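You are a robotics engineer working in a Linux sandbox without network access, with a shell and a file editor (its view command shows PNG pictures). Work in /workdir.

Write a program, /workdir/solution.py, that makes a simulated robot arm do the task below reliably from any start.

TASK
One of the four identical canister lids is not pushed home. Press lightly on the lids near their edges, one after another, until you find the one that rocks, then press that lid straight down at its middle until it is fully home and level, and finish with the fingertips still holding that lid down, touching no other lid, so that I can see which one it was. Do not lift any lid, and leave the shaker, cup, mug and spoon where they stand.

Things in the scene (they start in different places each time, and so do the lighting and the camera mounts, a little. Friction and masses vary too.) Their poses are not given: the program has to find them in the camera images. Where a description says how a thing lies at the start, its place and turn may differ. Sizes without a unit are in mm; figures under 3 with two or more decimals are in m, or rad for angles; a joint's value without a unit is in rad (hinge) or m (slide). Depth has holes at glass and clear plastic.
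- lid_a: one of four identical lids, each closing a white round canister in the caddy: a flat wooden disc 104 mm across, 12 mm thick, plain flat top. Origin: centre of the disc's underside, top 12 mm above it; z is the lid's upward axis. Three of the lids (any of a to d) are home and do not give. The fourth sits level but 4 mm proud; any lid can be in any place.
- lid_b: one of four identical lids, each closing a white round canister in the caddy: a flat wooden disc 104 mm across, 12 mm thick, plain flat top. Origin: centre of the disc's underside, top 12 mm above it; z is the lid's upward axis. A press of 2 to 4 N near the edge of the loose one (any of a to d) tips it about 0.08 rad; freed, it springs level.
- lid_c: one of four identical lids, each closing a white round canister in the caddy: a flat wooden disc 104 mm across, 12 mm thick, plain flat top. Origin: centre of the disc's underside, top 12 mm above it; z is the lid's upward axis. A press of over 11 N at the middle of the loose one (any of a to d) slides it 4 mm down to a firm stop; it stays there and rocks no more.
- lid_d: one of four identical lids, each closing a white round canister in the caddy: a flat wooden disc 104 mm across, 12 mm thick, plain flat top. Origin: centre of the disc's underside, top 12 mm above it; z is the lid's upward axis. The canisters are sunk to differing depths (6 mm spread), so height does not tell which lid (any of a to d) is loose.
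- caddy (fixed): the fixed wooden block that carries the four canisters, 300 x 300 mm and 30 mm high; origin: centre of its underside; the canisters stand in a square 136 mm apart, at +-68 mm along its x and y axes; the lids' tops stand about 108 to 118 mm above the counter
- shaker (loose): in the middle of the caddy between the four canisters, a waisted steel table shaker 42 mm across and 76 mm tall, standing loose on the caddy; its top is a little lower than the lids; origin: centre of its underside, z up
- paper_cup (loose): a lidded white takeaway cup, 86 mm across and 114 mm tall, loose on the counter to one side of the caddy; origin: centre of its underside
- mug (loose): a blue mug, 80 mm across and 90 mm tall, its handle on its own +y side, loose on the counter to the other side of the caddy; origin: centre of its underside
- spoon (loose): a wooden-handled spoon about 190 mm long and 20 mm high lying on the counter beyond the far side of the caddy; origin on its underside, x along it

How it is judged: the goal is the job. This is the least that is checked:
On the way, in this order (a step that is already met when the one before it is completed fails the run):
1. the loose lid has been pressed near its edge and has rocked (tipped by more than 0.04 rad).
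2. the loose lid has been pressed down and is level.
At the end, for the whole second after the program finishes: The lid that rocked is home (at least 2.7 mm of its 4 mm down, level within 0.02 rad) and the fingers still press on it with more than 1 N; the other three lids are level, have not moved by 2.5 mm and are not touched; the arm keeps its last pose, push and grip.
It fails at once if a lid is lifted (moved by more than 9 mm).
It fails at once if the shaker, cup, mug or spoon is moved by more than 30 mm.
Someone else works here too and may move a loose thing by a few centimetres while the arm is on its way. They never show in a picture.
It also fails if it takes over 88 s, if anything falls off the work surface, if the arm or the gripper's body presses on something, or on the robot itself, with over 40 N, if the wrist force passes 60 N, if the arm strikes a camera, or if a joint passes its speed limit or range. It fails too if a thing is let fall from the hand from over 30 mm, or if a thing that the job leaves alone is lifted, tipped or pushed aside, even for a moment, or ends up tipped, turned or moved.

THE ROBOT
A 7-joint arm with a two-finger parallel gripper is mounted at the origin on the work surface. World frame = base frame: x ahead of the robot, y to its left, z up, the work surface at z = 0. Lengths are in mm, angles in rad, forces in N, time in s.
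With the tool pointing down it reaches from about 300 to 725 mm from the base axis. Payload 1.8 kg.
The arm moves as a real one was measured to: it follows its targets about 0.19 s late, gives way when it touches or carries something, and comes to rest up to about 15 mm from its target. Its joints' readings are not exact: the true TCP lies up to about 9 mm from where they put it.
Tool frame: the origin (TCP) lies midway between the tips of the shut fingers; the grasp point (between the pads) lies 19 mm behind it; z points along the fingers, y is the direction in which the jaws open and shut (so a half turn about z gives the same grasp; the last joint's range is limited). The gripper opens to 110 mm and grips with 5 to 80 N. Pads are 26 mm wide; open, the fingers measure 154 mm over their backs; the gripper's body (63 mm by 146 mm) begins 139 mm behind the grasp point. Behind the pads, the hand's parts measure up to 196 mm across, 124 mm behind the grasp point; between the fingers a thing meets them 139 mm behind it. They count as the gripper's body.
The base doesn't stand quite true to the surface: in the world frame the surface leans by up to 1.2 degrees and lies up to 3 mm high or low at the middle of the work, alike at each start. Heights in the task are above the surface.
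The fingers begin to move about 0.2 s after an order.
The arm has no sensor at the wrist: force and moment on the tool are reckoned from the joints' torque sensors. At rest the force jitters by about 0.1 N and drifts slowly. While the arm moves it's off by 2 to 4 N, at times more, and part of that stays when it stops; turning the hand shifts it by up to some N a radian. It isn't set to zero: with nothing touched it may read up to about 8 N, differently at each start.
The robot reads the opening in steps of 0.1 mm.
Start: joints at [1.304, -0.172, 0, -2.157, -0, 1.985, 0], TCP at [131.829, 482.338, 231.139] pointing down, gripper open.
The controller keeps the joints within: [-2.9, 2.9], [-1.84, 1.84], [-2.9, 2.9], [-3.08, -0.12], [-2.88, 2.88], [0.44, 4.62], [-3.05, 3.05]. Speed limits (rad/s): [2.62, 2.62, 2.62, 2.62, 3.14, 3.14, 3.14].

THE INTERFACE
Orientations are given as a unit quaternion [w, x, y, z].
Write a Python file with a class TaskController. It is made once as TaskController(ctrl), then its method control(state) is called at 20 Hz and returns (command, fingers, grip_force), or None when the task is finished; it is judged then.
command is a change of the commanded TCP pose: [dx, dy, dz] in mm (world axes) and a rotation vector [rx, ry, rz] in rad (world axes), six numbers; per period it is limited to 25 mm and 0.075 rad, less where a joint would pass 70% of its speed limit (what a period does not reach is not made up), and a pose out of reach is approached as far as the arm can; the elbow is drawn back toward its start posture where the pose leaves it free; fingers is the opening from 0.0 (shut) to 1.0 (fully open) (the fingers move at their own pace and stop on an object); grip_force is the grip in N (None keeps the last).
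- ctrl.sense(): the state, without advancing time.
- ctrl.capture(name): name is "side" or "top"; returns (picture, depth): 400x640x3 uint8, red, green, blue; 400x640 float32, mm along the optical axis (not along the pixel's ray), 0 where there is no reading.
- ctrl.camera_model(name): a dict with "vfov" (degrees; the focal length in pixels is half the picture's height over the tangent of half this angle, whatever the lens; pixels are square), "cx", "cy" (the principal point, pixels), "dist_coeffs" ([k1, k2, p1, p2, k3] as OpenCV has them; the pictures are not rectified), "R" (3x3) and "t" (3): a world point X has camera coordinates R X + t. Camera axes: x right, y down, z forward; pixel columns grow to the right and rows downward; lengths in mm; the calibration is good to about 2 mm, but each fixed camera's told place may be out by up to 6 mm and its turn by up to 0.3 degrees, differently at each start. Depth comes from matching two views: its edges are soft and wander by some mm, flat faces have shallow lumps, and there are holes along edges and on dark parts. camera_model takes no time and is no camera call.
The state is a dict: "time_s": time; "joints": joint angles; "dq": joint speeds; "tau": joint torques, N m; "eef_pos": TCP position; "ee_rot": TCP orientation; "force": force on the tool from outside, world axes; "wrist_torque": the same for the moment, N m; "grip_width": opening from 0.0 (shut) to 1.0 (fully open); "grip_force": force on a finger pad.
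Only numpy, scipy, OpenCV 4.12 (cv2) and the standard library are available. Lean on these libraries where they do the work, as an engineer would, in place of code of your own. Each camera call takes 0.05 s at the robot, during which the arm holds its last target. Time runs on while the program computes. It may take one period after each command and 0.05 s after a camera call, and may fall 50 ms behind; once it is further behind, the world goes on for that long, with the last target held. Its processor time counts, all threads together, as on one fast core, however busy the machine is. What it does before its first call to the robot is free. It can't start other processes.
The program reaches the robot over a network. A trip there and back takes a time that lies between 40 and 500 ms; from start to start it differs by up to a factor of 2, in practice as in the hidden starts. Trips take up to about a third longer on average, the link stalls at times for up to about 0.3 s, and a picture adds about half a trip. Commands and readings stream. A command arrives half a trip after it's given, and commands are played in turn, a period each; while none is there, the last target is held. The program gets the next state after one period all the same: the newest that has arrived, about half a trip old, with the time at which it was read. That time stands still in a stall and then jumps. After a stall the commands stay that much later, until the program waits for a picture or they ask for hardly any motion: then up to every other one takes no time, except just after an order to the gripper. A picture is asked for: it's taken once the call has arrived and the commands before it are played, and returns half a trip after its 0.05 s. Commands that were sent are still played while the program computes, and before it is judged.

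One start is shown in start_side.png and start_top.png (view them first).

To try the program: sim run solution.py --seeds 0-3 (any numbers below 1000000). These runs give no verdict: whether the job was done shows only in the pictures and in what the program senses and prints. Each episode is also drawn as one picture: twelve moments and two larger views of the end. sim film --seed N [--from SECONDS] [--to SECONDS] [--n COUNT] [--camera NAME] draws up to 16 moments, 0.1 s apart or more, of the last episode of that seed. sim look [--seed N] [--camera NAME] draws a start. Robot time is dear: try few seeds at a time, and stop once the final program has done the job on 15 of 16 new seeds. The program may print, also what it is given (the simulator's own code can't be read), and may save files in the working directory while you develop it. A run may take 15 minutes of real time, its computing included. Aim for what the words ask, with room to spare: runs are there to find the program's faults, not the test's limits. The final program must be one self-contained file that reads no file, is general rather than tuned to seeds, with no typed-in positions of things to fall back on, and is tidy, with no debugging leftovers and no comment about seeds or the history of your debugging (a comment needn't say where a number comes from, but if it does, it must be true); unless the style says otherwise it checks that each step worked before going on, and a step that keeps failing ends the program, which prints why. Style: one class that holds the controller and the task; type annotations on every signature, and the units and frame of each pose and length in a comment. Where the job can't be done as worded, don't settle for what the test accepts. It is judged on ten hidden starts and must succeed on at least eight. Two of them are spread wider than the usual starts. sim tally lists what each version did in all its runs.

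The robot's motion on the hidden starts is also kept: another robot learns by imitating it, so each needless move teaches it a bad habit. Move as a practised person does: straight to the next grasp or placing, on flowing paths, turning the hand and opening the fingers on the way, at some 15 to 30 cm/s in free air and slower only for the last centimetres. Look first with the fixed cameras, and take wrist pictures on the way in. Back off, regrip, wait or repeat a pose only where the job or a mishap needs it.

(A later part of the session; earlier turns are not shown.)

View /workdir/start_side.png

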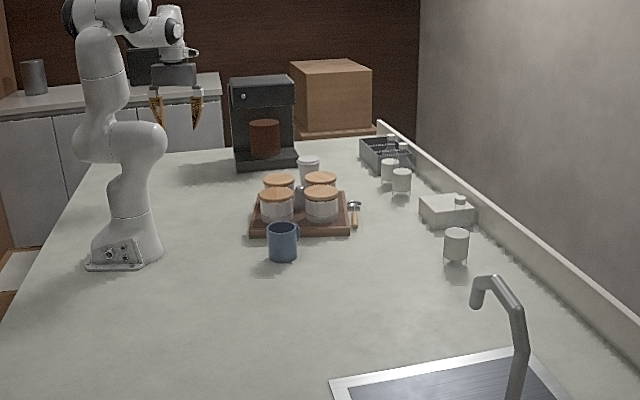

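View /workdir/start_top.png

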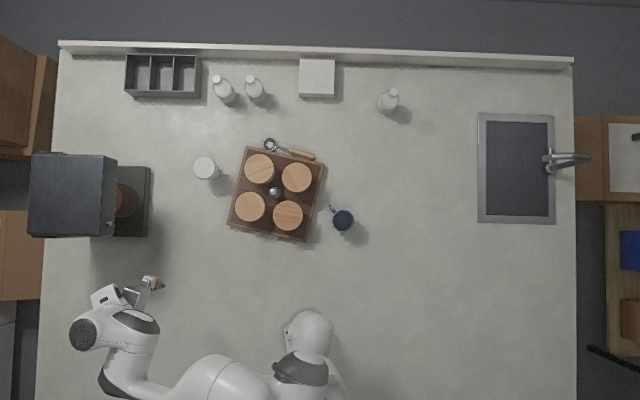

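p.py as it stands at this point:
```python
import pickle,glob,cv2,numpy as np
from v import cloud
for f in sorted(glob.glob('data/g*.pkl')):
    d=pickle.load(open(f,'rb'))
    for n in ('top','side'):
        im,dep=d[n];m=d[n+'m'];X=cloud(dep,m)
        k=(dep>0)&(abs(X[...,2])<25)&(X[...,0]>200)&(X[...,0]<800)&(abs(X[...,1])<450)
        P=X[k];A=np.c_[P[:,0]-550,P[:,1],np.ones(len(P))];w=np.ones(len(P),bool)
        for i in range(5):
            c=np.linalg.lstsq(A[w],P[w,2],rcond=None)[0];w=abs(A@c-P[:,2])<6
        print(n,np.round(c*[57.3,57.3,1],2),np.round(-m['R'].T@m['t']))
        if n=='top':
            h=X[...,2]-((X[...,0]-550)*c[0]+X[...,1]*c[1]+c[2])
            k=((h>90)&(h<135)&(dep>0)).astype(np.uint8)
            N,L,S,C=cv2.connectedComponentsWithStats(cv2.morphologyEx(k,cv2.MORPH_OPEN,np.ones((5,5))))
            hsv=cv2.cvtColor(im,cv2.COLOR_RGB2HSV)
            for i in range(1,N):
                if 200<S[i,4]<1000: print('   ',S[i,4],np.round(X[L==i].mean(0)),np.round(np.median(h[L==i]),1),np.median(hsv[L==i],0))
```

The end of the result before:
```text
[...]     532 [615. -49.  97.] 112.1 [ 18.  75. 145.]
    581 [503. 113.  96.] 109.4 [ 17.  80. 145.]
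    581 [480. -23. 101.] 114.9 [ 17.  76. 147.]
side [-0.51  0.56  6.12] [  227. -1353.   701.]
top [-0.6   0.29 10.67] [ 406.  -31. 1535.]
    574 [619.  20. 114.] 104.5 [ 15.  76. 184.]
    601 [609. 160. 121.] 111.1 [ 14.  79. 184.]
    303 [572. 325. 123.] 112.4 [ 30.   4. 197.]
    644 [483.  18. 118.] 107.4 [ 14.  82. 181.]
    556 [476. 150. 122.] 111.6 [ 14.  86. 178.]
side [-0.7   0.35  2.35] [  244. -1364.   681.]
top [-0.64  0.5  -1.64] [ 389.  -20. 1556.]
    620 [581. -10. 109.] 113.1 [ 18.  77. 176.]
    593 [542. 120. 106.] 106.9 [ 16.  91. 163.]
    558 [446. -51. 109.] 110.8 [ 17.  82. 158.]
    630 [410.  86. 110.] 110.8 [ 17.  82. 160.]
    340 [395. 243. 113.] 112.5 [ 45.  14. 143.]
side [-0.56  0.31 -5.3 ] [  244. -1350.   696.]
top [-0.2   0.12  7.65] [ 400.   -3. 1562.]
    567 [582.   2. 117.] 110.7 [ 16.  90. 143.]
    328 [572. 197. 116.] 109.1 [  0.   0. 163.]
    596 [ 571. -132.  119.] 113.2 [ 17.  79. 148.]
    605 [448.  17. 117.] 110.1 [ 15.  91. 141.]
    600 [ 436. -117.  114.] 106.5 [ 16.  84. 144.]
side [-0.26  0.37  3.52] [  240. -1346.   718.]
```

```bash
cd /workdir; cat > lids.py <<'E'
import cv2,numpy as np
def intr(m):
    f=200/np.tan(np.radians(m['vfov']/2))
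    return np.array([[f,0,m['cx']],[0,f,m['cy']],[0,0,1]]),np.array(m['dist_coeffs'],float)
def proj(m,P):
    K,D=intr(m)
    return cv2.projectPoints(np.asarray(P,float).reshape(-1,3),cv2.Rodrigues(m['R'])[0],m['t'],K,D)[0].reshape(-1,2)
def find(im,m,z=113.):
    xs=np.arange(250,850,2.);ys=np.arange(-400,400,2.)
    X,Y=np.meshgrid(xs,ys,indexing='ij')
    uv=proj(m,np.dstack([X,Y,np.full_like(X,z)])).reshape(*X.shape,2).astype(np.float32)
    o=cv2.remap(im.astype(np.float32),uv[...,0],uv[...,1],cv2.INTER_LINEAR)
    s=o[...,0]-o[...,2]
    g=o[...,1]*np.clip(s/(o[...,0]+10)/0.2,0,1)
    a=np.arange(-32,33)*2.;r=np.hypot(*np.meshgrid(a,a))
    inn=((r<51)&(r>36))*1.;out=((r>54)&(r<64))*1.
    sc=cv2.filter2D(g,-1,inn/inn.sum()-out/out.sum())
    res=[]
    for i in range(5):
        i,j=np.unravel_index(sc.argmax(),sc.shape)
        res.append((xs[i],ys[j],sc[i,j]));sc[np.hypot(X-xs[i],Y-ys[j])<90]=-99
    return np.array(res)
if __name__=='__main__':
    import pickle,glob
    for f in sorted(glob.glob('data/g*.pkl')):
        d=pickle.load(open(f,'rb'));print(find(d['top'][0],d['topm']).round(0).tolist())
E
python3 lids.py
cat lids.py | sed '/^if __name__/,$d' > exp.py; cat >> exp.py <<'E'
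import pickle
from scipy.spatial.transform import Rotation as Ro
class TaskController:
    def __init__(s,c):
        s.c=c;s.g=s.run();s.log=[];s.pics=[];s.tag=''
    def control(s,st):
        s.st=st
        try: d=next(s.g)
        except StopIteration:
            pickle.dump((s.log,s.pics,s.L,s.m),open('/workdir/data/e%d.pkl'%int(abs(s.m['top']['t'][0])*1000),'wb'));return None
        s.log.append((st,s.T.copy(),s.tag));s.T=s.T+d[:3]
        return d,0.,40.
    def move(s,p,T,yaw=0):
        n=int(T*20);d=p-s.T;u=np.linspace(0,1,n+1);u=u**3*(10-15*u+6*u*u)
        for k in np.diff(u): yield np.r_[d*k,0,0,yaw*k]
    def wait(s,n):
        for i in range(n): yield np.zeros(6)
    def pic(s,t):
        s.pics.append((t,s.c.capture('side'),s.c.capture('top'),s.c.sense()))
    def run(s):
        s.T=s.st['eef_pos'].copy();s.m={n:s.c.camera_model(n) for n in('top','side')}
        s.pic('start');s.L=L=find(s.pics[0][2][0],s.m['top'])[:4,:2]
        c=L.mean(0);L=L[np.argsort(np.arctan2(*(L-c).T[::-1]))];s.L=L
        for i,l in enumerate(L):
            s.tag='move%d'%i
            p=np.r_[l+[-36,0],135]
            yield from s.move(p,3 if i==0 else 1.2,-1.3 if i==0 else 0)
            yield from s.wait(15)
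            s.pic('above')
            f0=s.st['force'][2];s.tag='down%d'%i
            for k in range(150):
                yield np.array([0,0,-.5,0,0,0])
                if s.st['force'][2]-f0>8:break
            s.tag='hold%d'%i
            yield from s.wait(15)
            s.pic('press')
            s.tag='up%d'%i
            yield from s.move(np.r_[s.T[:2],135],.8)
E
rm data/e* 2>/dev/null; sim run exp.py --seeds 0-1; ls data pics
```

```text
[[586.0, 34.0, 73.0], [454.0, 60.0, 62.0], [610.0, 164.0, 58.0], [480.0, 192.0, 57.0], [700.0, 20.0, 7.0]]
[[524.0, 30.0, 114.0], [658.0, 16.0, 97.0], [538.0, 166.0, 85.0], [672.0, 150.0, 81.0], [770.0, -10.0, 12.0]]
[[482.0, -22.0, 97.0], [614.0, -46.0, 91.0], [636.0, 86.0, 87.0], [504.0, 110.0, 84.0], [728.0, -32.0, 12.0]]
[[484.0, 18.0, 112.0], [618.0, 24.0, 109.0], [476.0, 154.0, 91.0], [612.0, 160.0, 91.0], [726.0, 50.0, 13.0]]
[[578.0, -10.0, 105.0], [448.0, -46.0, 91.0], [542.0, 120.0, 89.0], [412.0, 84.0, 88.0], [690.0, 14.0, 15.0]]
[[570.0, -130.0, 92.0], [434.0, -116.0, 91.0], [584.0, 4.0, 78.0], [450.0, 18.0, 75.0], [680.0, -144.0, 10.0]]
seed 0: ran (41.18 s, 0.12 s of it while the program computed)
  peaks (forces smoothed over 0.04 s; joint_speed as a share of its limit): {'wrist_N': 12.73, 'joint_speed': 0.26}
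seed 1: ran (39.33 s, 0.07 s of it while the program computed)
  peaks (forces smoothed over 0.04 s; joint_speed as a share of its limit): {'wrist_N': 12.03, 'joint_speed': 0.28}
seed 0 drawn, picture: /workdir/pics/film_8_0.png
seed 1 drawn, picture: /workdir/pics/film_8_1.png
2 run
data:
e25570.pkl
e2978.pkl
g15603.pkl
g15897.pkl
g18686.pkl
g25570.pkl
g2978.pkl
g36954.pkl

pics:
film_8_0.png
film_8_1.png
```

View /workdir/pics/film_8_0.png

```bash
cd /workdir; cat > plot.py <<'E'
import cv2,numpy as np
COL=[(0,0,220),(0,160,0),(220,0,0),(0,0,0),(200,0,200),(0,160,200)]
def panel(series,title='',W=700,H=260,dots=True):
    im=np.full((H,W,3),255,np.uint8)
    xs=np.concatenate([s[0] for s in series]);ys=np.concatenate([s[1] for s in series])
    x0,x1,y0,y1=xs.min(),xs.max()+1e-9,ys.min(),ys.max()+1e-9
    fx=lambda x:45+(x-x0)/(x1-x0)*(W-55);fy=lambda y:H-20-(y-y0)/(y1-y0)*(H-40)
    def ticks(a,b):
        st=10**np.floor(np.log10((b-a)/4));st*=[k for k in(1,2,5,10) if (b-a)/(st*k)<13][0];return np.arange(np.ceil(a/st)*st,b,st)
    for t in ticks(x0,x1): cv2.line(im,(int(fx(t)),15),(int(fx(t)),H-20),(225,)*3);cv2.putText(im,'%g'%round(t,3),(int(fx(t))-8,H-5),0,.35,(0,0,0))
    for t in ticks(y0,y1): cv2.line(im,(45,int(fy(t))),(W,int(fy(t))),(225,)*3);cv2.putText(im,'%g'%round(t,3),(2,int(fy(t))+3),0,.35,(0,0,0))
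    for s,c in zip(series,COL*3):
        p=np.c_[fx(s[0]),fy(s[1])].astype(np.int32);cv2.polylines(im,[p],False,c,1,cv2.LINE_AA)
        if dots:
            for q in p: cv2.circle(im,tuple(map(int,q)),1,c,-1)
    cv2.putText(im,title,(50,12),0,.45,(0,0,0));return im
E
cat > a.py <<'E'
import pickle,glob,sys
from plot import *
cols=[]
for f in sorted(glob.glob('data/e*.pkl')):
    log,pics,L,m=pickle.load(open(f,'rb'))
    t=np.array([l[0]['time_s'] for l in log]);P=np.array([l[0]['eef_pos'] for l in log]);F=np.array([l[0]['force'] for l in log]);T=np.array([l[1] for l in log]);tag=np.array([l[2] for l in log])
    ps=[panel([(t,F[:,i]) for i in range(3)],f+' F',900,dots=False),panel([(t,np.clip(P-T,-15,15)[:,i]) for i in range(3)],'P-T',900,dots=False),panel([(t,np.minimum(P[:,2],145)),(t,np.minimum(T[:,2],145))],'z',900,dots=False)]
    ks=[(tag=='down%d'%i)|(tag=='hold%d'%i) for i in range(4)]
    ps.append(panel([(P[k,2],F[k,2]) for k in ks],'F vs z',900,400))
    cols.append(np.vstack(ps))
cv2.imwrite('v.png',np.hstack(cols))
E
python3 a.py
```

View /workdir/v.png

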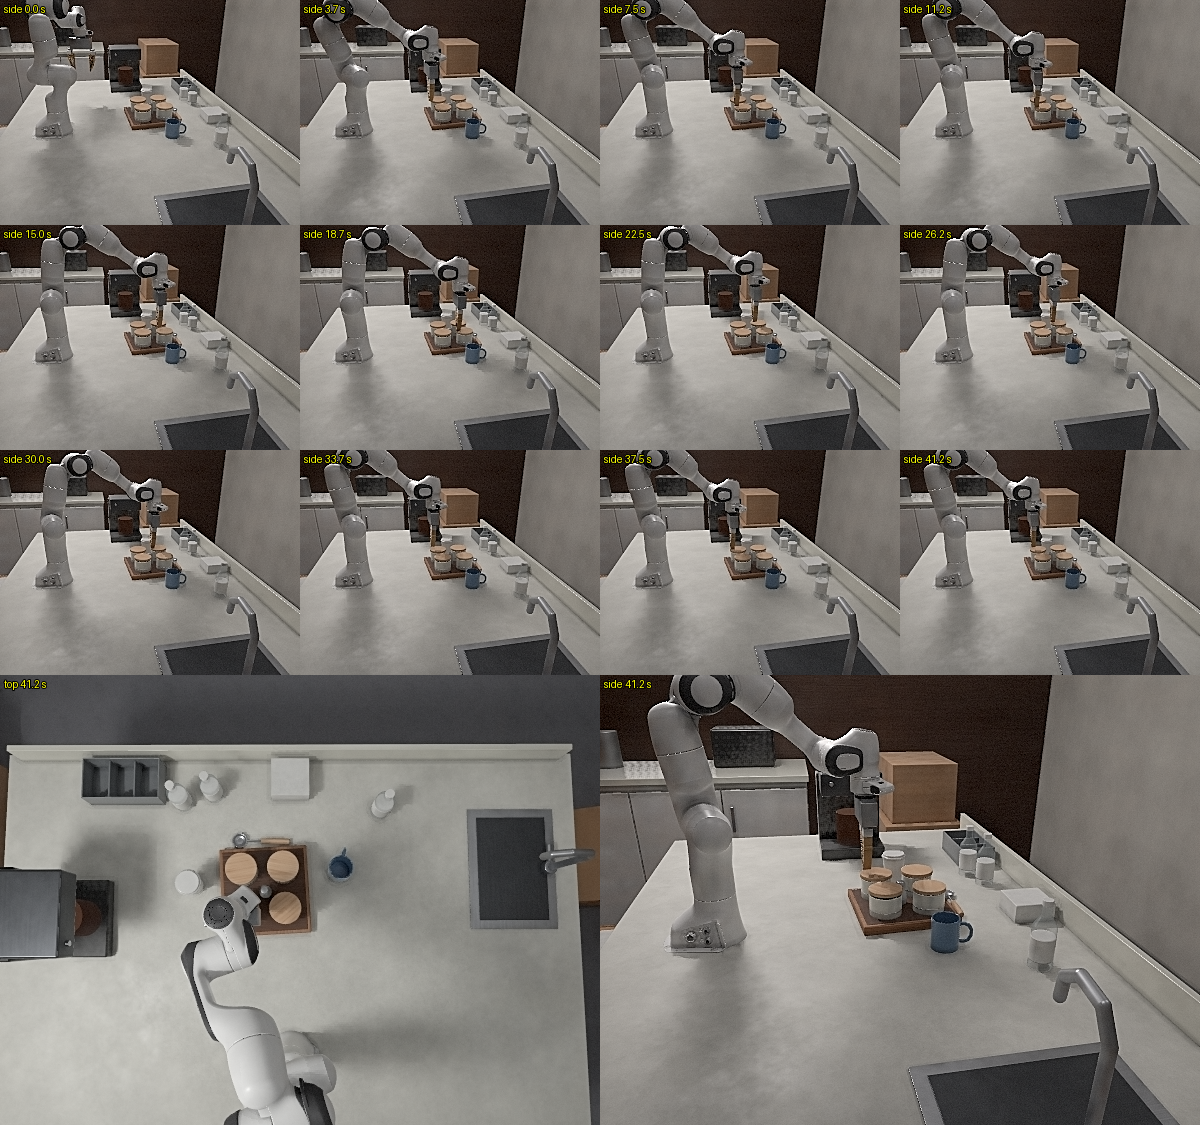

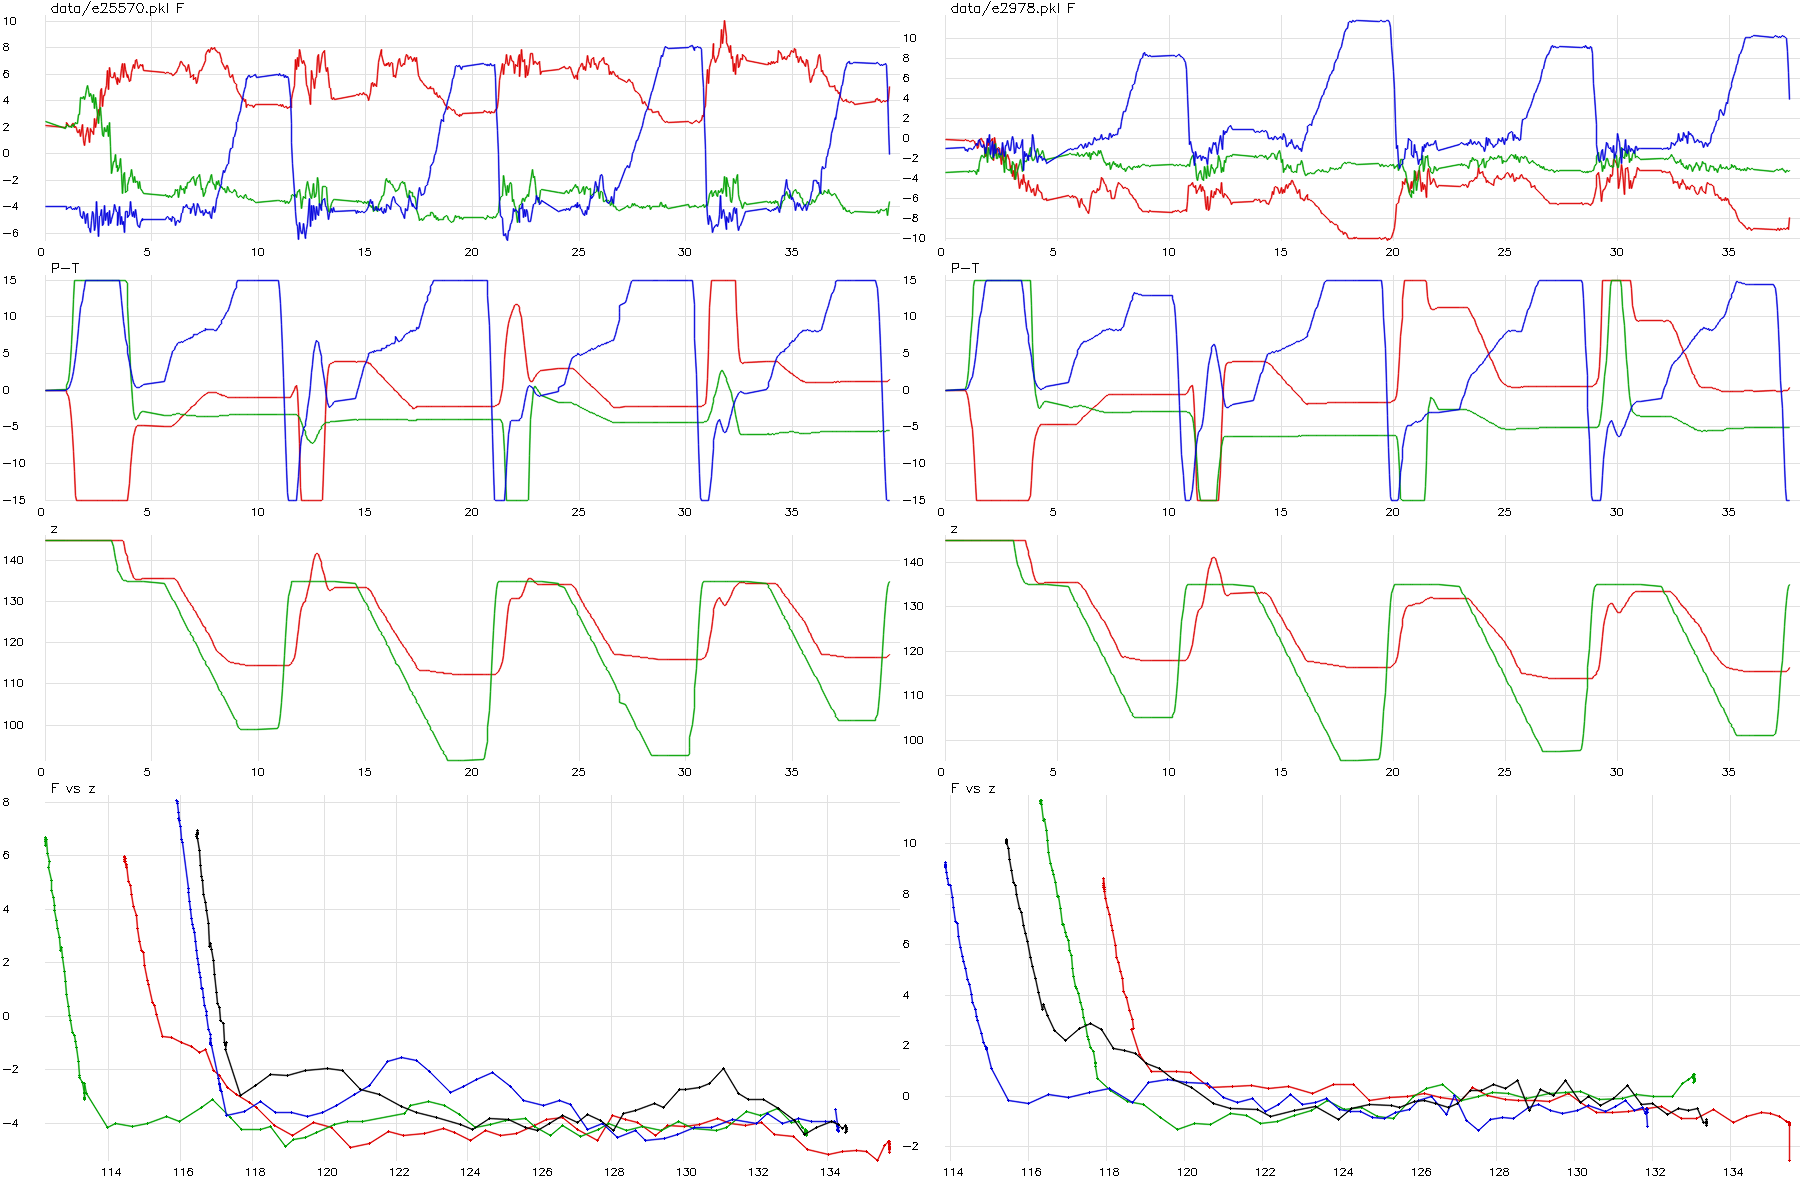

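```bash
cd /workdir; cat > b.py <<'E'
import pickle,glob,sys
from plot import *
from lids import *
cols=[];rows=[]
for f in sorted(glob.glob('data/e*.pkl')):
    log,pics,L,m=pickle.load(open(f,'rb'))
    t=np.array([l[0]['time_s'] for l in log]);P=np.array([l[0]['eef_pos'] for l in log]);F=np.array([l[0]['force'] for l in log]);T=np.array([l[1] for l in log]);tag=np.array([l[2] for l in log])
    ks=[(tag=='down%d'%i) for i in range(4)]
    ps=[panel([(P[k,2][1:],np.diff(P[k,2])/np.maximum(np.diff(t[k]),.01)) for k in ks],'v vs z',900,300)]
    ps.append(panel([(P[k,2],(P-T)[k,2]) for k in ks],'lag vs z',900,300))
    ks=[(tag=='up%d'%i)|(tag=='move%d'%(i+1))&(P[:,2]<125) for i in range(4)]
    ps.append(panel([(P[k,2],F[k,2]) for k in ks],'up F vs z',900,300))
    cols.append(np.vstack(ps))
    print(np.round(np.diff(t)[100:160],3))
    c=proj(m['side'],np.r_[L.mean(0),120])[0].astype(int)
    for kind in ('above','press'):
      r=[]
      for p in pics:
        if p[0]!=kind: continue
        a=cv2.resize(p[1][0][c[1]-50:c[1]+30,c[0]-52:c[0]+44,::-1],None,fx=5,fy=5,interpolation=cv2.INTER_CUBIC)
        q=(proj(m['side'],p[3]['eef_pos'])[0]-[c[0]-52,c[1]-50]+.5)*5
        cv2.circle(a,tuple(q.astype(int)),2,(0,255,0),-1)
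        for l in L:
            an=np.linspace(0,6.28,16)
            for q in (proj(m['side'],np.c_[l[0]+52*np.cos(an),l[1]+52*np.sin(an),113+0*an])-[c[0]-52,c[1]-50]+.5)*5: cv2.circle(a,tuple(q.astype(int)),1,(255,0,0),-1)
        r.append(a)
      rows.append(np.hstack(r))
cv2.imwrite('v.png',np.hstack(cols));cv2.imwrite('w.png',np.vstack(rows))
E
python3 b.py
```

View /workdir/v.png

View /workdir/w.png

```text
[0.042 0.058 0.042 0.042 0.05  0.067 0.05  0.05  0.042 0.058 0.05  0.05
 0.05  0.05  0.033 0.058 0.058 0.042 0.05  0.05  0.05  0.05  0.058 0.05
 0.05  0.025 0.058 0.058 0.058 0.042 0.058 0.042 0.05  0.05  0.058 0.05
 0.05  0.05  0.033 0.05  0.067 0.042 0.058 0.042 0.042 0.05  0.067 0.042
 0.05  0.058 0.033 0.058 0.058 0.008 0.075 0.05  0.058 0.05  0.05  0.033]
[0.058 0.05  0.05  0.042 0.058 0.05  0.033 0.067 0.05  0.05  0.05  0.05
 0.042 0.05  0.05  0.058 0.05  0.042 0.05  0.058 0.05  0.033 0.067 0.033
 0.067 0.05  0.042 0.058 0.033 0.058 0.058 0.05  0.05  0.033 0.058 0.05
 0.058 0.042 0.042 0.058 0.05  0.058 0.05  0.05  0.05  0.05  0.05  0.05
 0.05  0.05  0.933 0.042 0.058 0.05  0.05  0.05  0.05  0.05  0.042 0.05 ]
```

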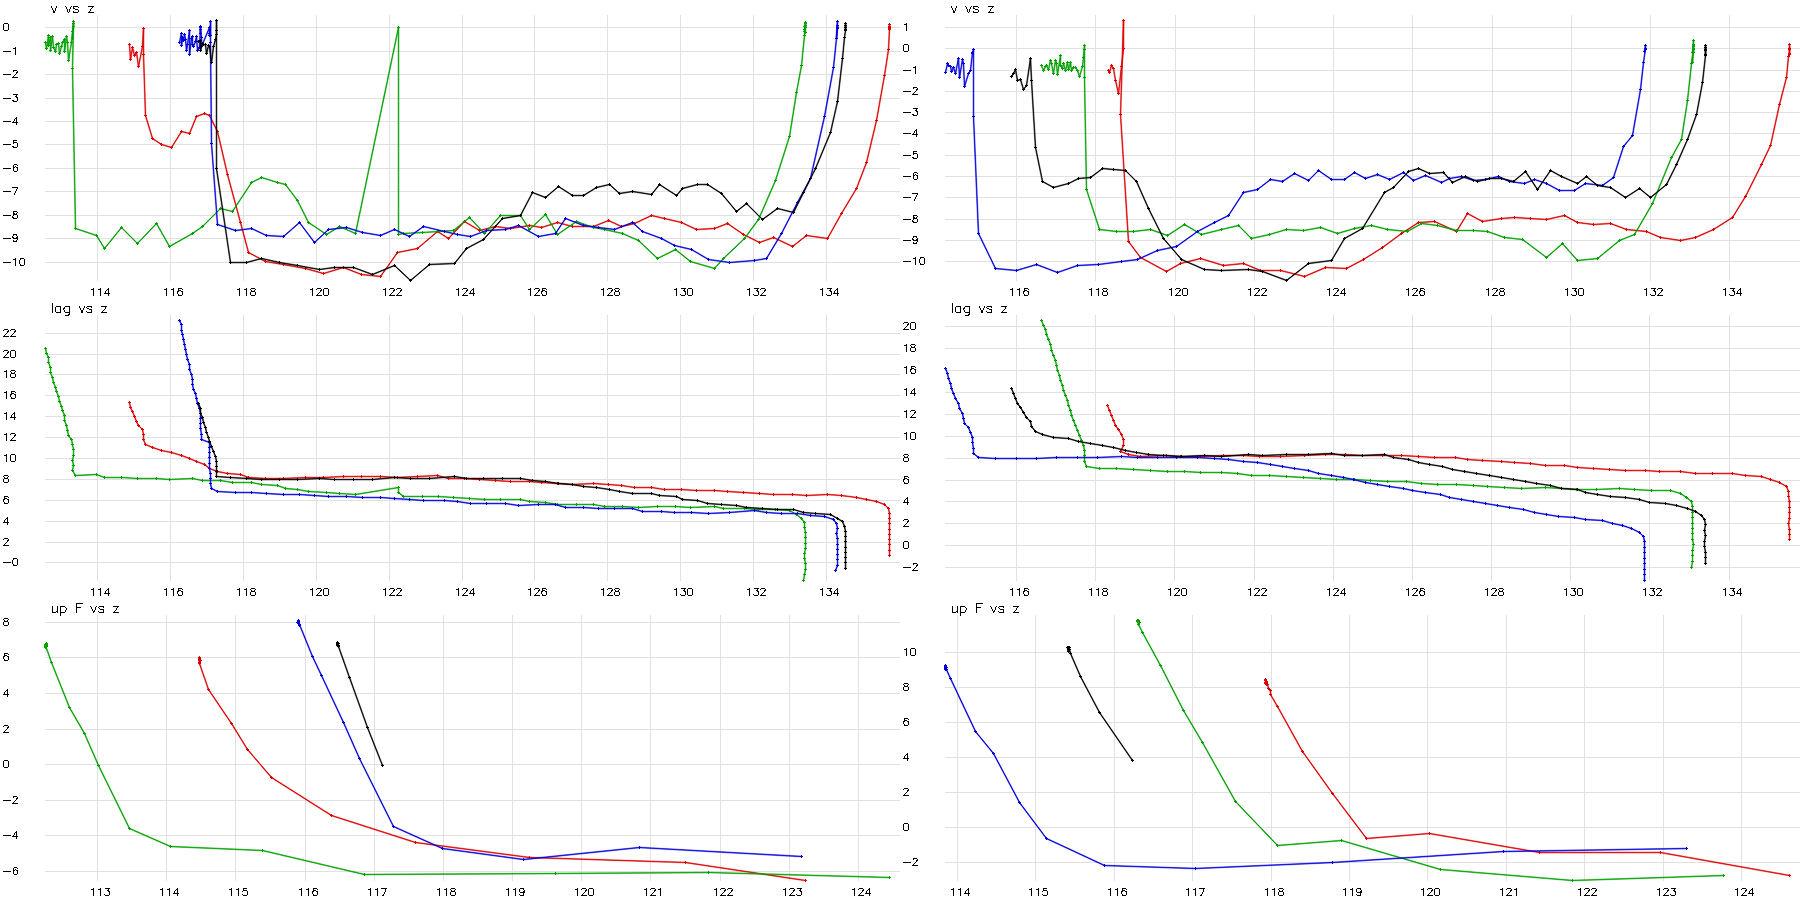

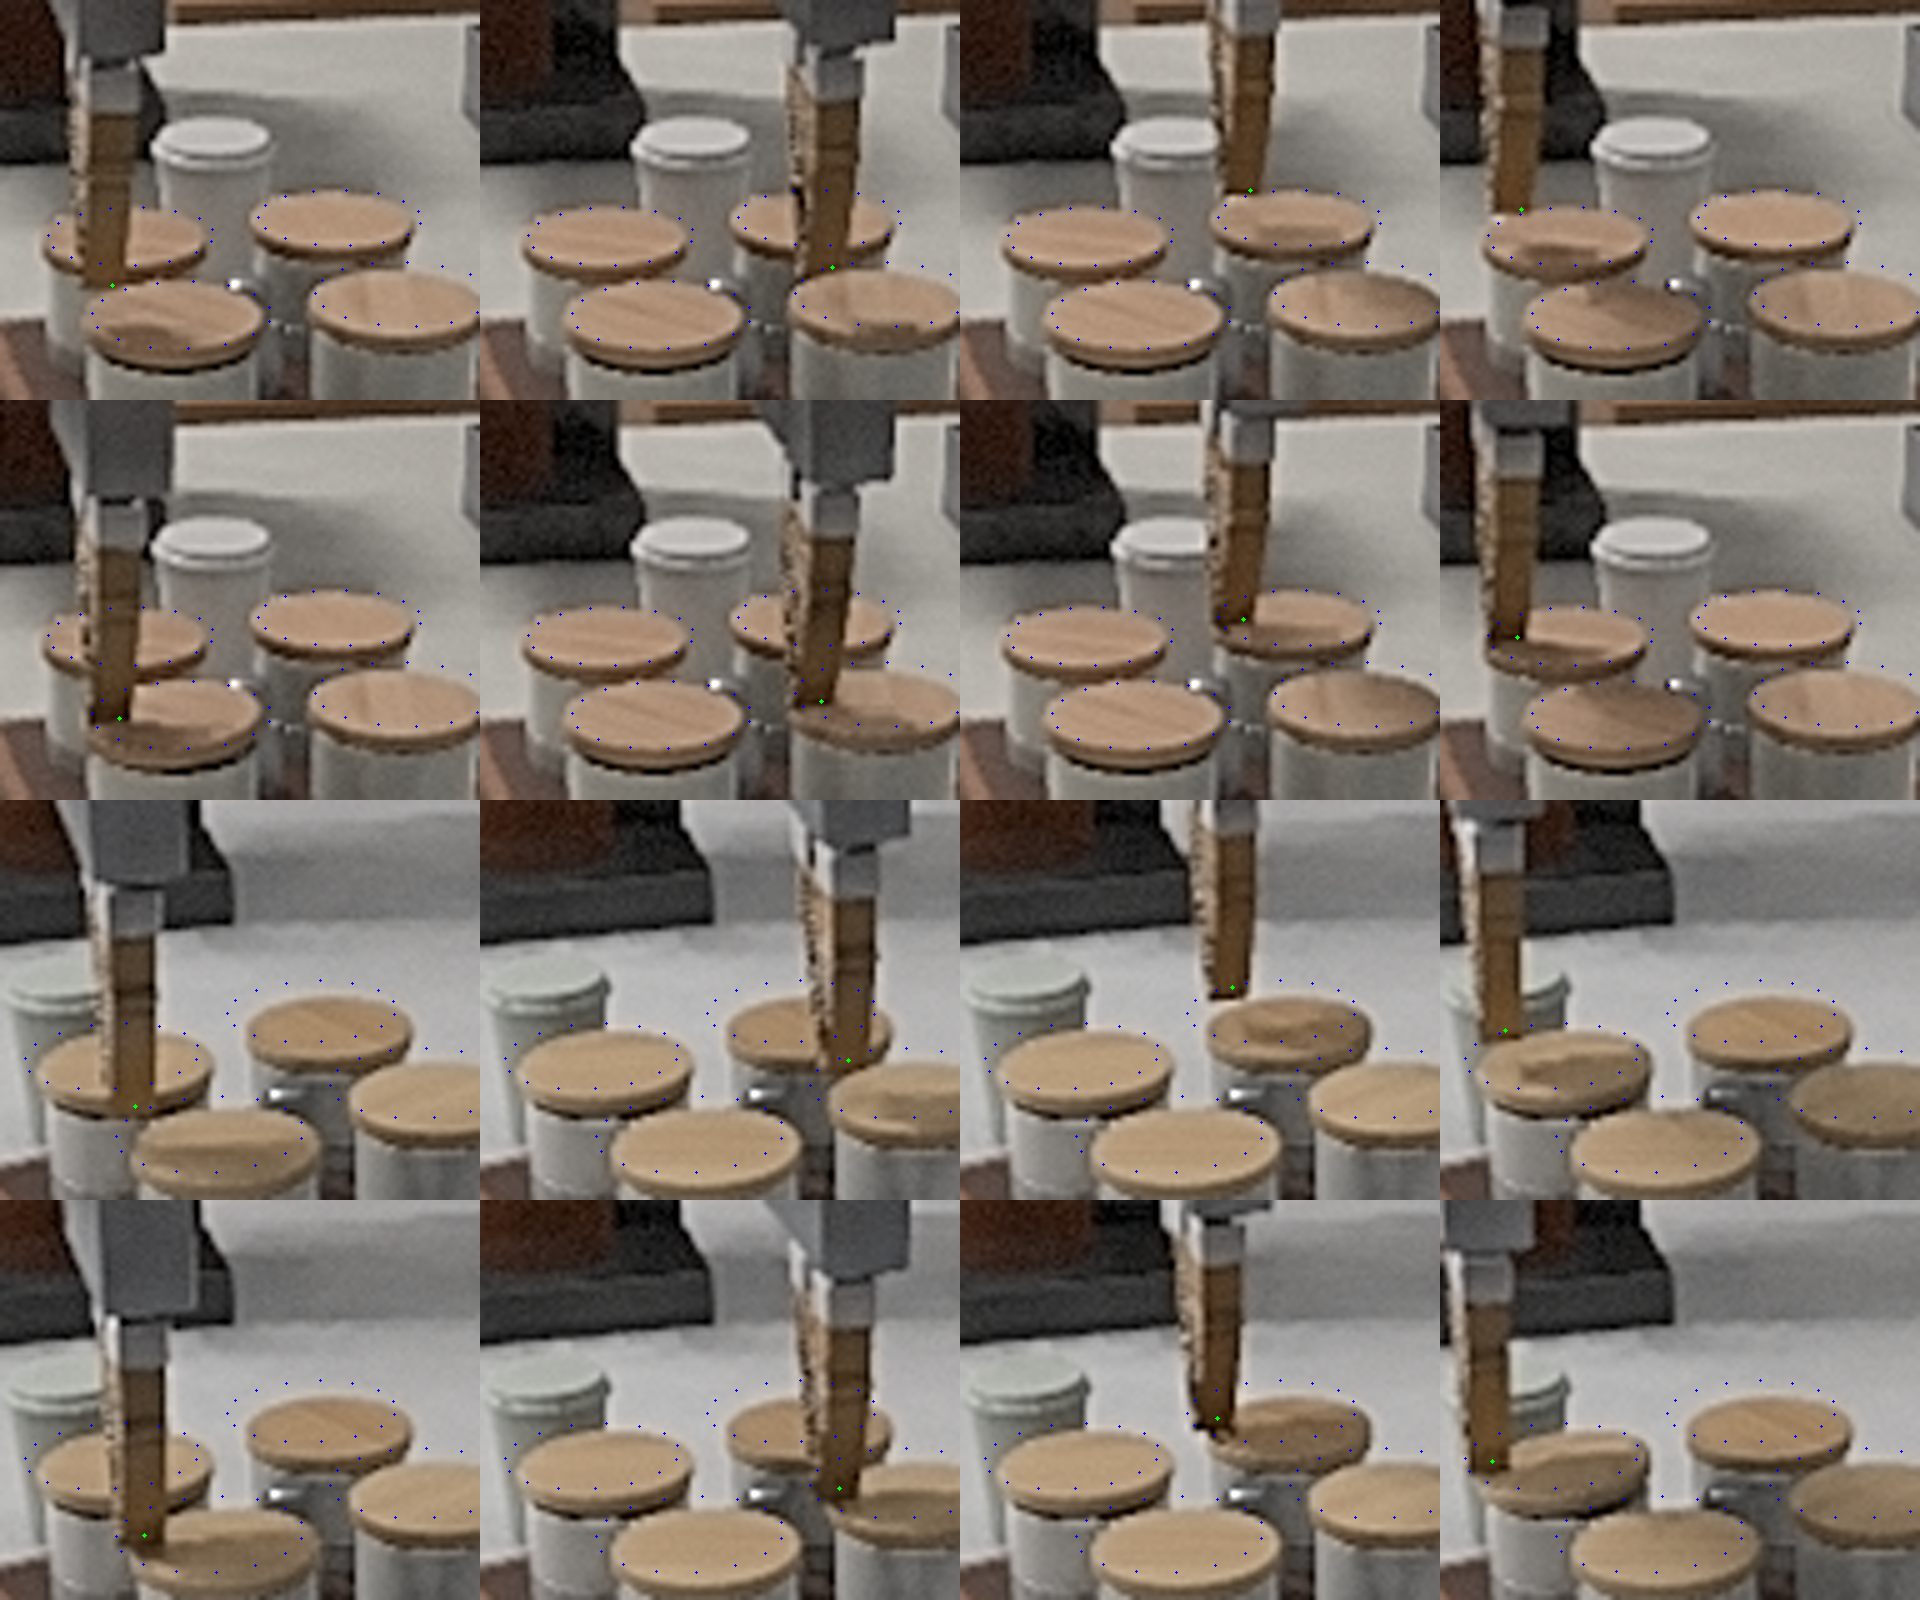

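```bash
cd /workdir; cat > c.py <<'E'
import pickle,glob,sys
from lids import *
from scipy import ndimage as ni
def samp(a,uv): return ni.map_coordinates(a,[uv[...,1],uv[...,0]],order=1,mode='nearest')
def outline(m,c):
    cam=-m['R'].T@m['t'];v=c[:2]-cam[:2];v=np.r_[v/np.linalg.norm(v),0];e=np.array([v[1],-v[0],0])
    a=np.linspace(0,2*np.pi,72,endpoint=False)
    P=c+52*(np.outer(np.cos(a),e)+np.outer(np.sin(a),v));P[np.sin(a)<0,2]-=12
    uv=proj(m,P);t=np.roll(uv,-1,0)-np.roll(uv,1,0)
    P2=c+52*(np.outer(np.cos(a),e)+np.outer(np.sin(a),v));u2=proj(m,P2);t=np.roll(u2,-1,0)-np.roll(u2,1,0)
    n=np.c_[-t[:,1],t[:,0]];n/=np.linalg.norm(n,axis=1)[:,None]
    return uv,n,e
def fit(im,m,L):
    w=ni.gaussian_filter(im[...,0].astype(float)-im[...,2],.6)
    O=[outline(m,np.r_[l,113]) for l in L]
    def sc(o,S): return (samp(w,o[0]-o[1]+S[:,None])-samp(w,o[0]+o[1]+S[:,None])).mean(1)
    g=lambda a,b,s:np.stack(np.meshgrid(np.arange(-a,a+.01,s),np.arange(-b,b+.01,s)),-1).reshape(-1,2)
    S=g(10,10,1);s0=S[sum(sc(o,S) for o in O).argmax()]
    S=s0+g(1.6,2.6,.2)
    return [S[sc(o,S).argmax()] for o in O],O
def feat(im):
    f=np.log(ni.gaussian_filter(im.astype(float),(.7,.7,0))+12)
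    return np.gradient(f.mean(2),axis=0),np.gradient(f[...,0]-f[...,2],axis=0)
def rise(a,b,o,s,side=1):
    uv=o[0]+s;mask=np.zeros(a.shape[:2],np.uint8);cv2.fillConvexPoly(mask,np.round(uv).astype(np.int32),1)
    mask=cv2.dilate(mask,np.ones((3,3)));y,x=np.nonzero(mask);k=side*(x-uv[:,0].mean())>np.ptp(uv[:,0])*.15;p=np.c_[x[k],y[k]].astype(float)
    D=np.arange(-3,3.01,.05);r=[]
    for fa,fb in zip(feat(a),feat(b)):
        S=np.c_[0*D,D][:,None]/2
        A=samp(fa,p+S);B=samp(fb,p-S)
        c=(A*B).sum(1)/np.sqrt((A*A).sum(1)*(B*B).sum(1));r+=[D[c.argmax()],c.max()]
    return np.round(r,2)
if __name__=='__main__':
  for f in sorted(glob.glob('data/e*.pkl')):
    log,pics,L,m=pickle.load(open(f,'rb'))
    ref=pics[0][1][0];S,O=fit(ref,m['side'],L);print(np.round(S,1).tolist())
    for i in range(4): print(i,rise(ref,pics[1+2*i][1][0],O[i],S[i]),rise(ref,pics[2+2*i][1][0],O[i],S[i]))
  for f in sorted(glob.glob('data/g*.pkl')):
    d=pickle.load(open(f,'rb'));L=find(d['top'][0],d['topm'])[:4,:2];print(np.round(fit(d['side'][0],d['sidem'],L)[0],1).tolist())
E
python3 c.py
```

```text
[[-1.8, -0.2], [-1.2, 1.6], [-1.6, -0.2], [-1.4, -0.6]]
0 [-0.    1.   -0.    0.99] [0.45 0.86 0.75 0.94]
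1 [0.2  0.9  0.2  0.95] [0.25 0.95 0.2  0.98]
2 [0.05 0.97 0.15 0.96] [0.15 0.97 0.2  0.96]
3 [0.05 0.96 0.15 0.96] [0.1  0.94 0.25 0.94]
[[3.4, 2.2], [3.8, 2.8], [3.2, 2.6], [2.4, 0.8]]
0 [-0.    0.93 -0.05  0.97] [-0.    0.92 -0.05  0.96]
1 [0.25 0.69 0.2  0.95] [0.2  0.64 0.3  0.94]
2 [-0.    0.88 -0.2   0.96] [-0.    0.89 -0.2   0.97]
3 [-0.    0.89 -0.15  0.95] [0.25 0.82 0.25 0.85]
[[-0.0, -2.0], [-0.2, -1.0], [0.6, -0.2], [-0.4, -1.8]]
[[0.2, 2.2], [0.4, 1.4], [0.4, 1.0], [0.4, 0.6]]
[[-0.6, -3.2], [0.2, -1.2], [-0.4, -1.8], [-0.8, -2.4]]
[[-1.8, -0.2], [-1.4, 1.8], [-1.6, -0.6], [-1.6, -0.2]]
[[3.8, 2.8], [3.4, 2.2], [3.0, 2.6], [2.4, 1.0]]
[[-1.8, -1.2], [-1.2, -1.0], [-1.8, -2.0], [-2.0, -1.4]]
```

```bash
cd /workdir; cat > d.py <<'E'
from c import *
rows=[]
for f,i in (('data/e25570.pkl',0),('data/e2978.pkl',3),('data/e25570.pkl',1),('data/e2978.pkl',1)):
    log,pics,L,m=pickle.load(open(f,'rb'))
    ref=pics[0][1][0];S,O=fit(ref,m['side'],L);uv=O[i][0]+S[i];c=uv.mean(0).astype(int);r=[]
    for im in (ref,pics[1+2*i][1][0],pics[2+2*i][1][0]):
        a=cv2.resize(im[c[1]-15:c[1]+15,c[0]-25:c[0]+25,::-1],None,fx=12,fy=12,interpolation=cv2.INTER_NEAREST)
        for q in (uv-[c[0]-25,c[1]-15]+.5)*12: cv2.circle(a,tuple(q.astype(int)),1,(255,0,0),-1)
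        r.append(a)
    rows.append(np.hstack(r))
cv2.imwrite('w.png',np.vstack(rows))
E
python3 d.py
```

View /workdir/w.png

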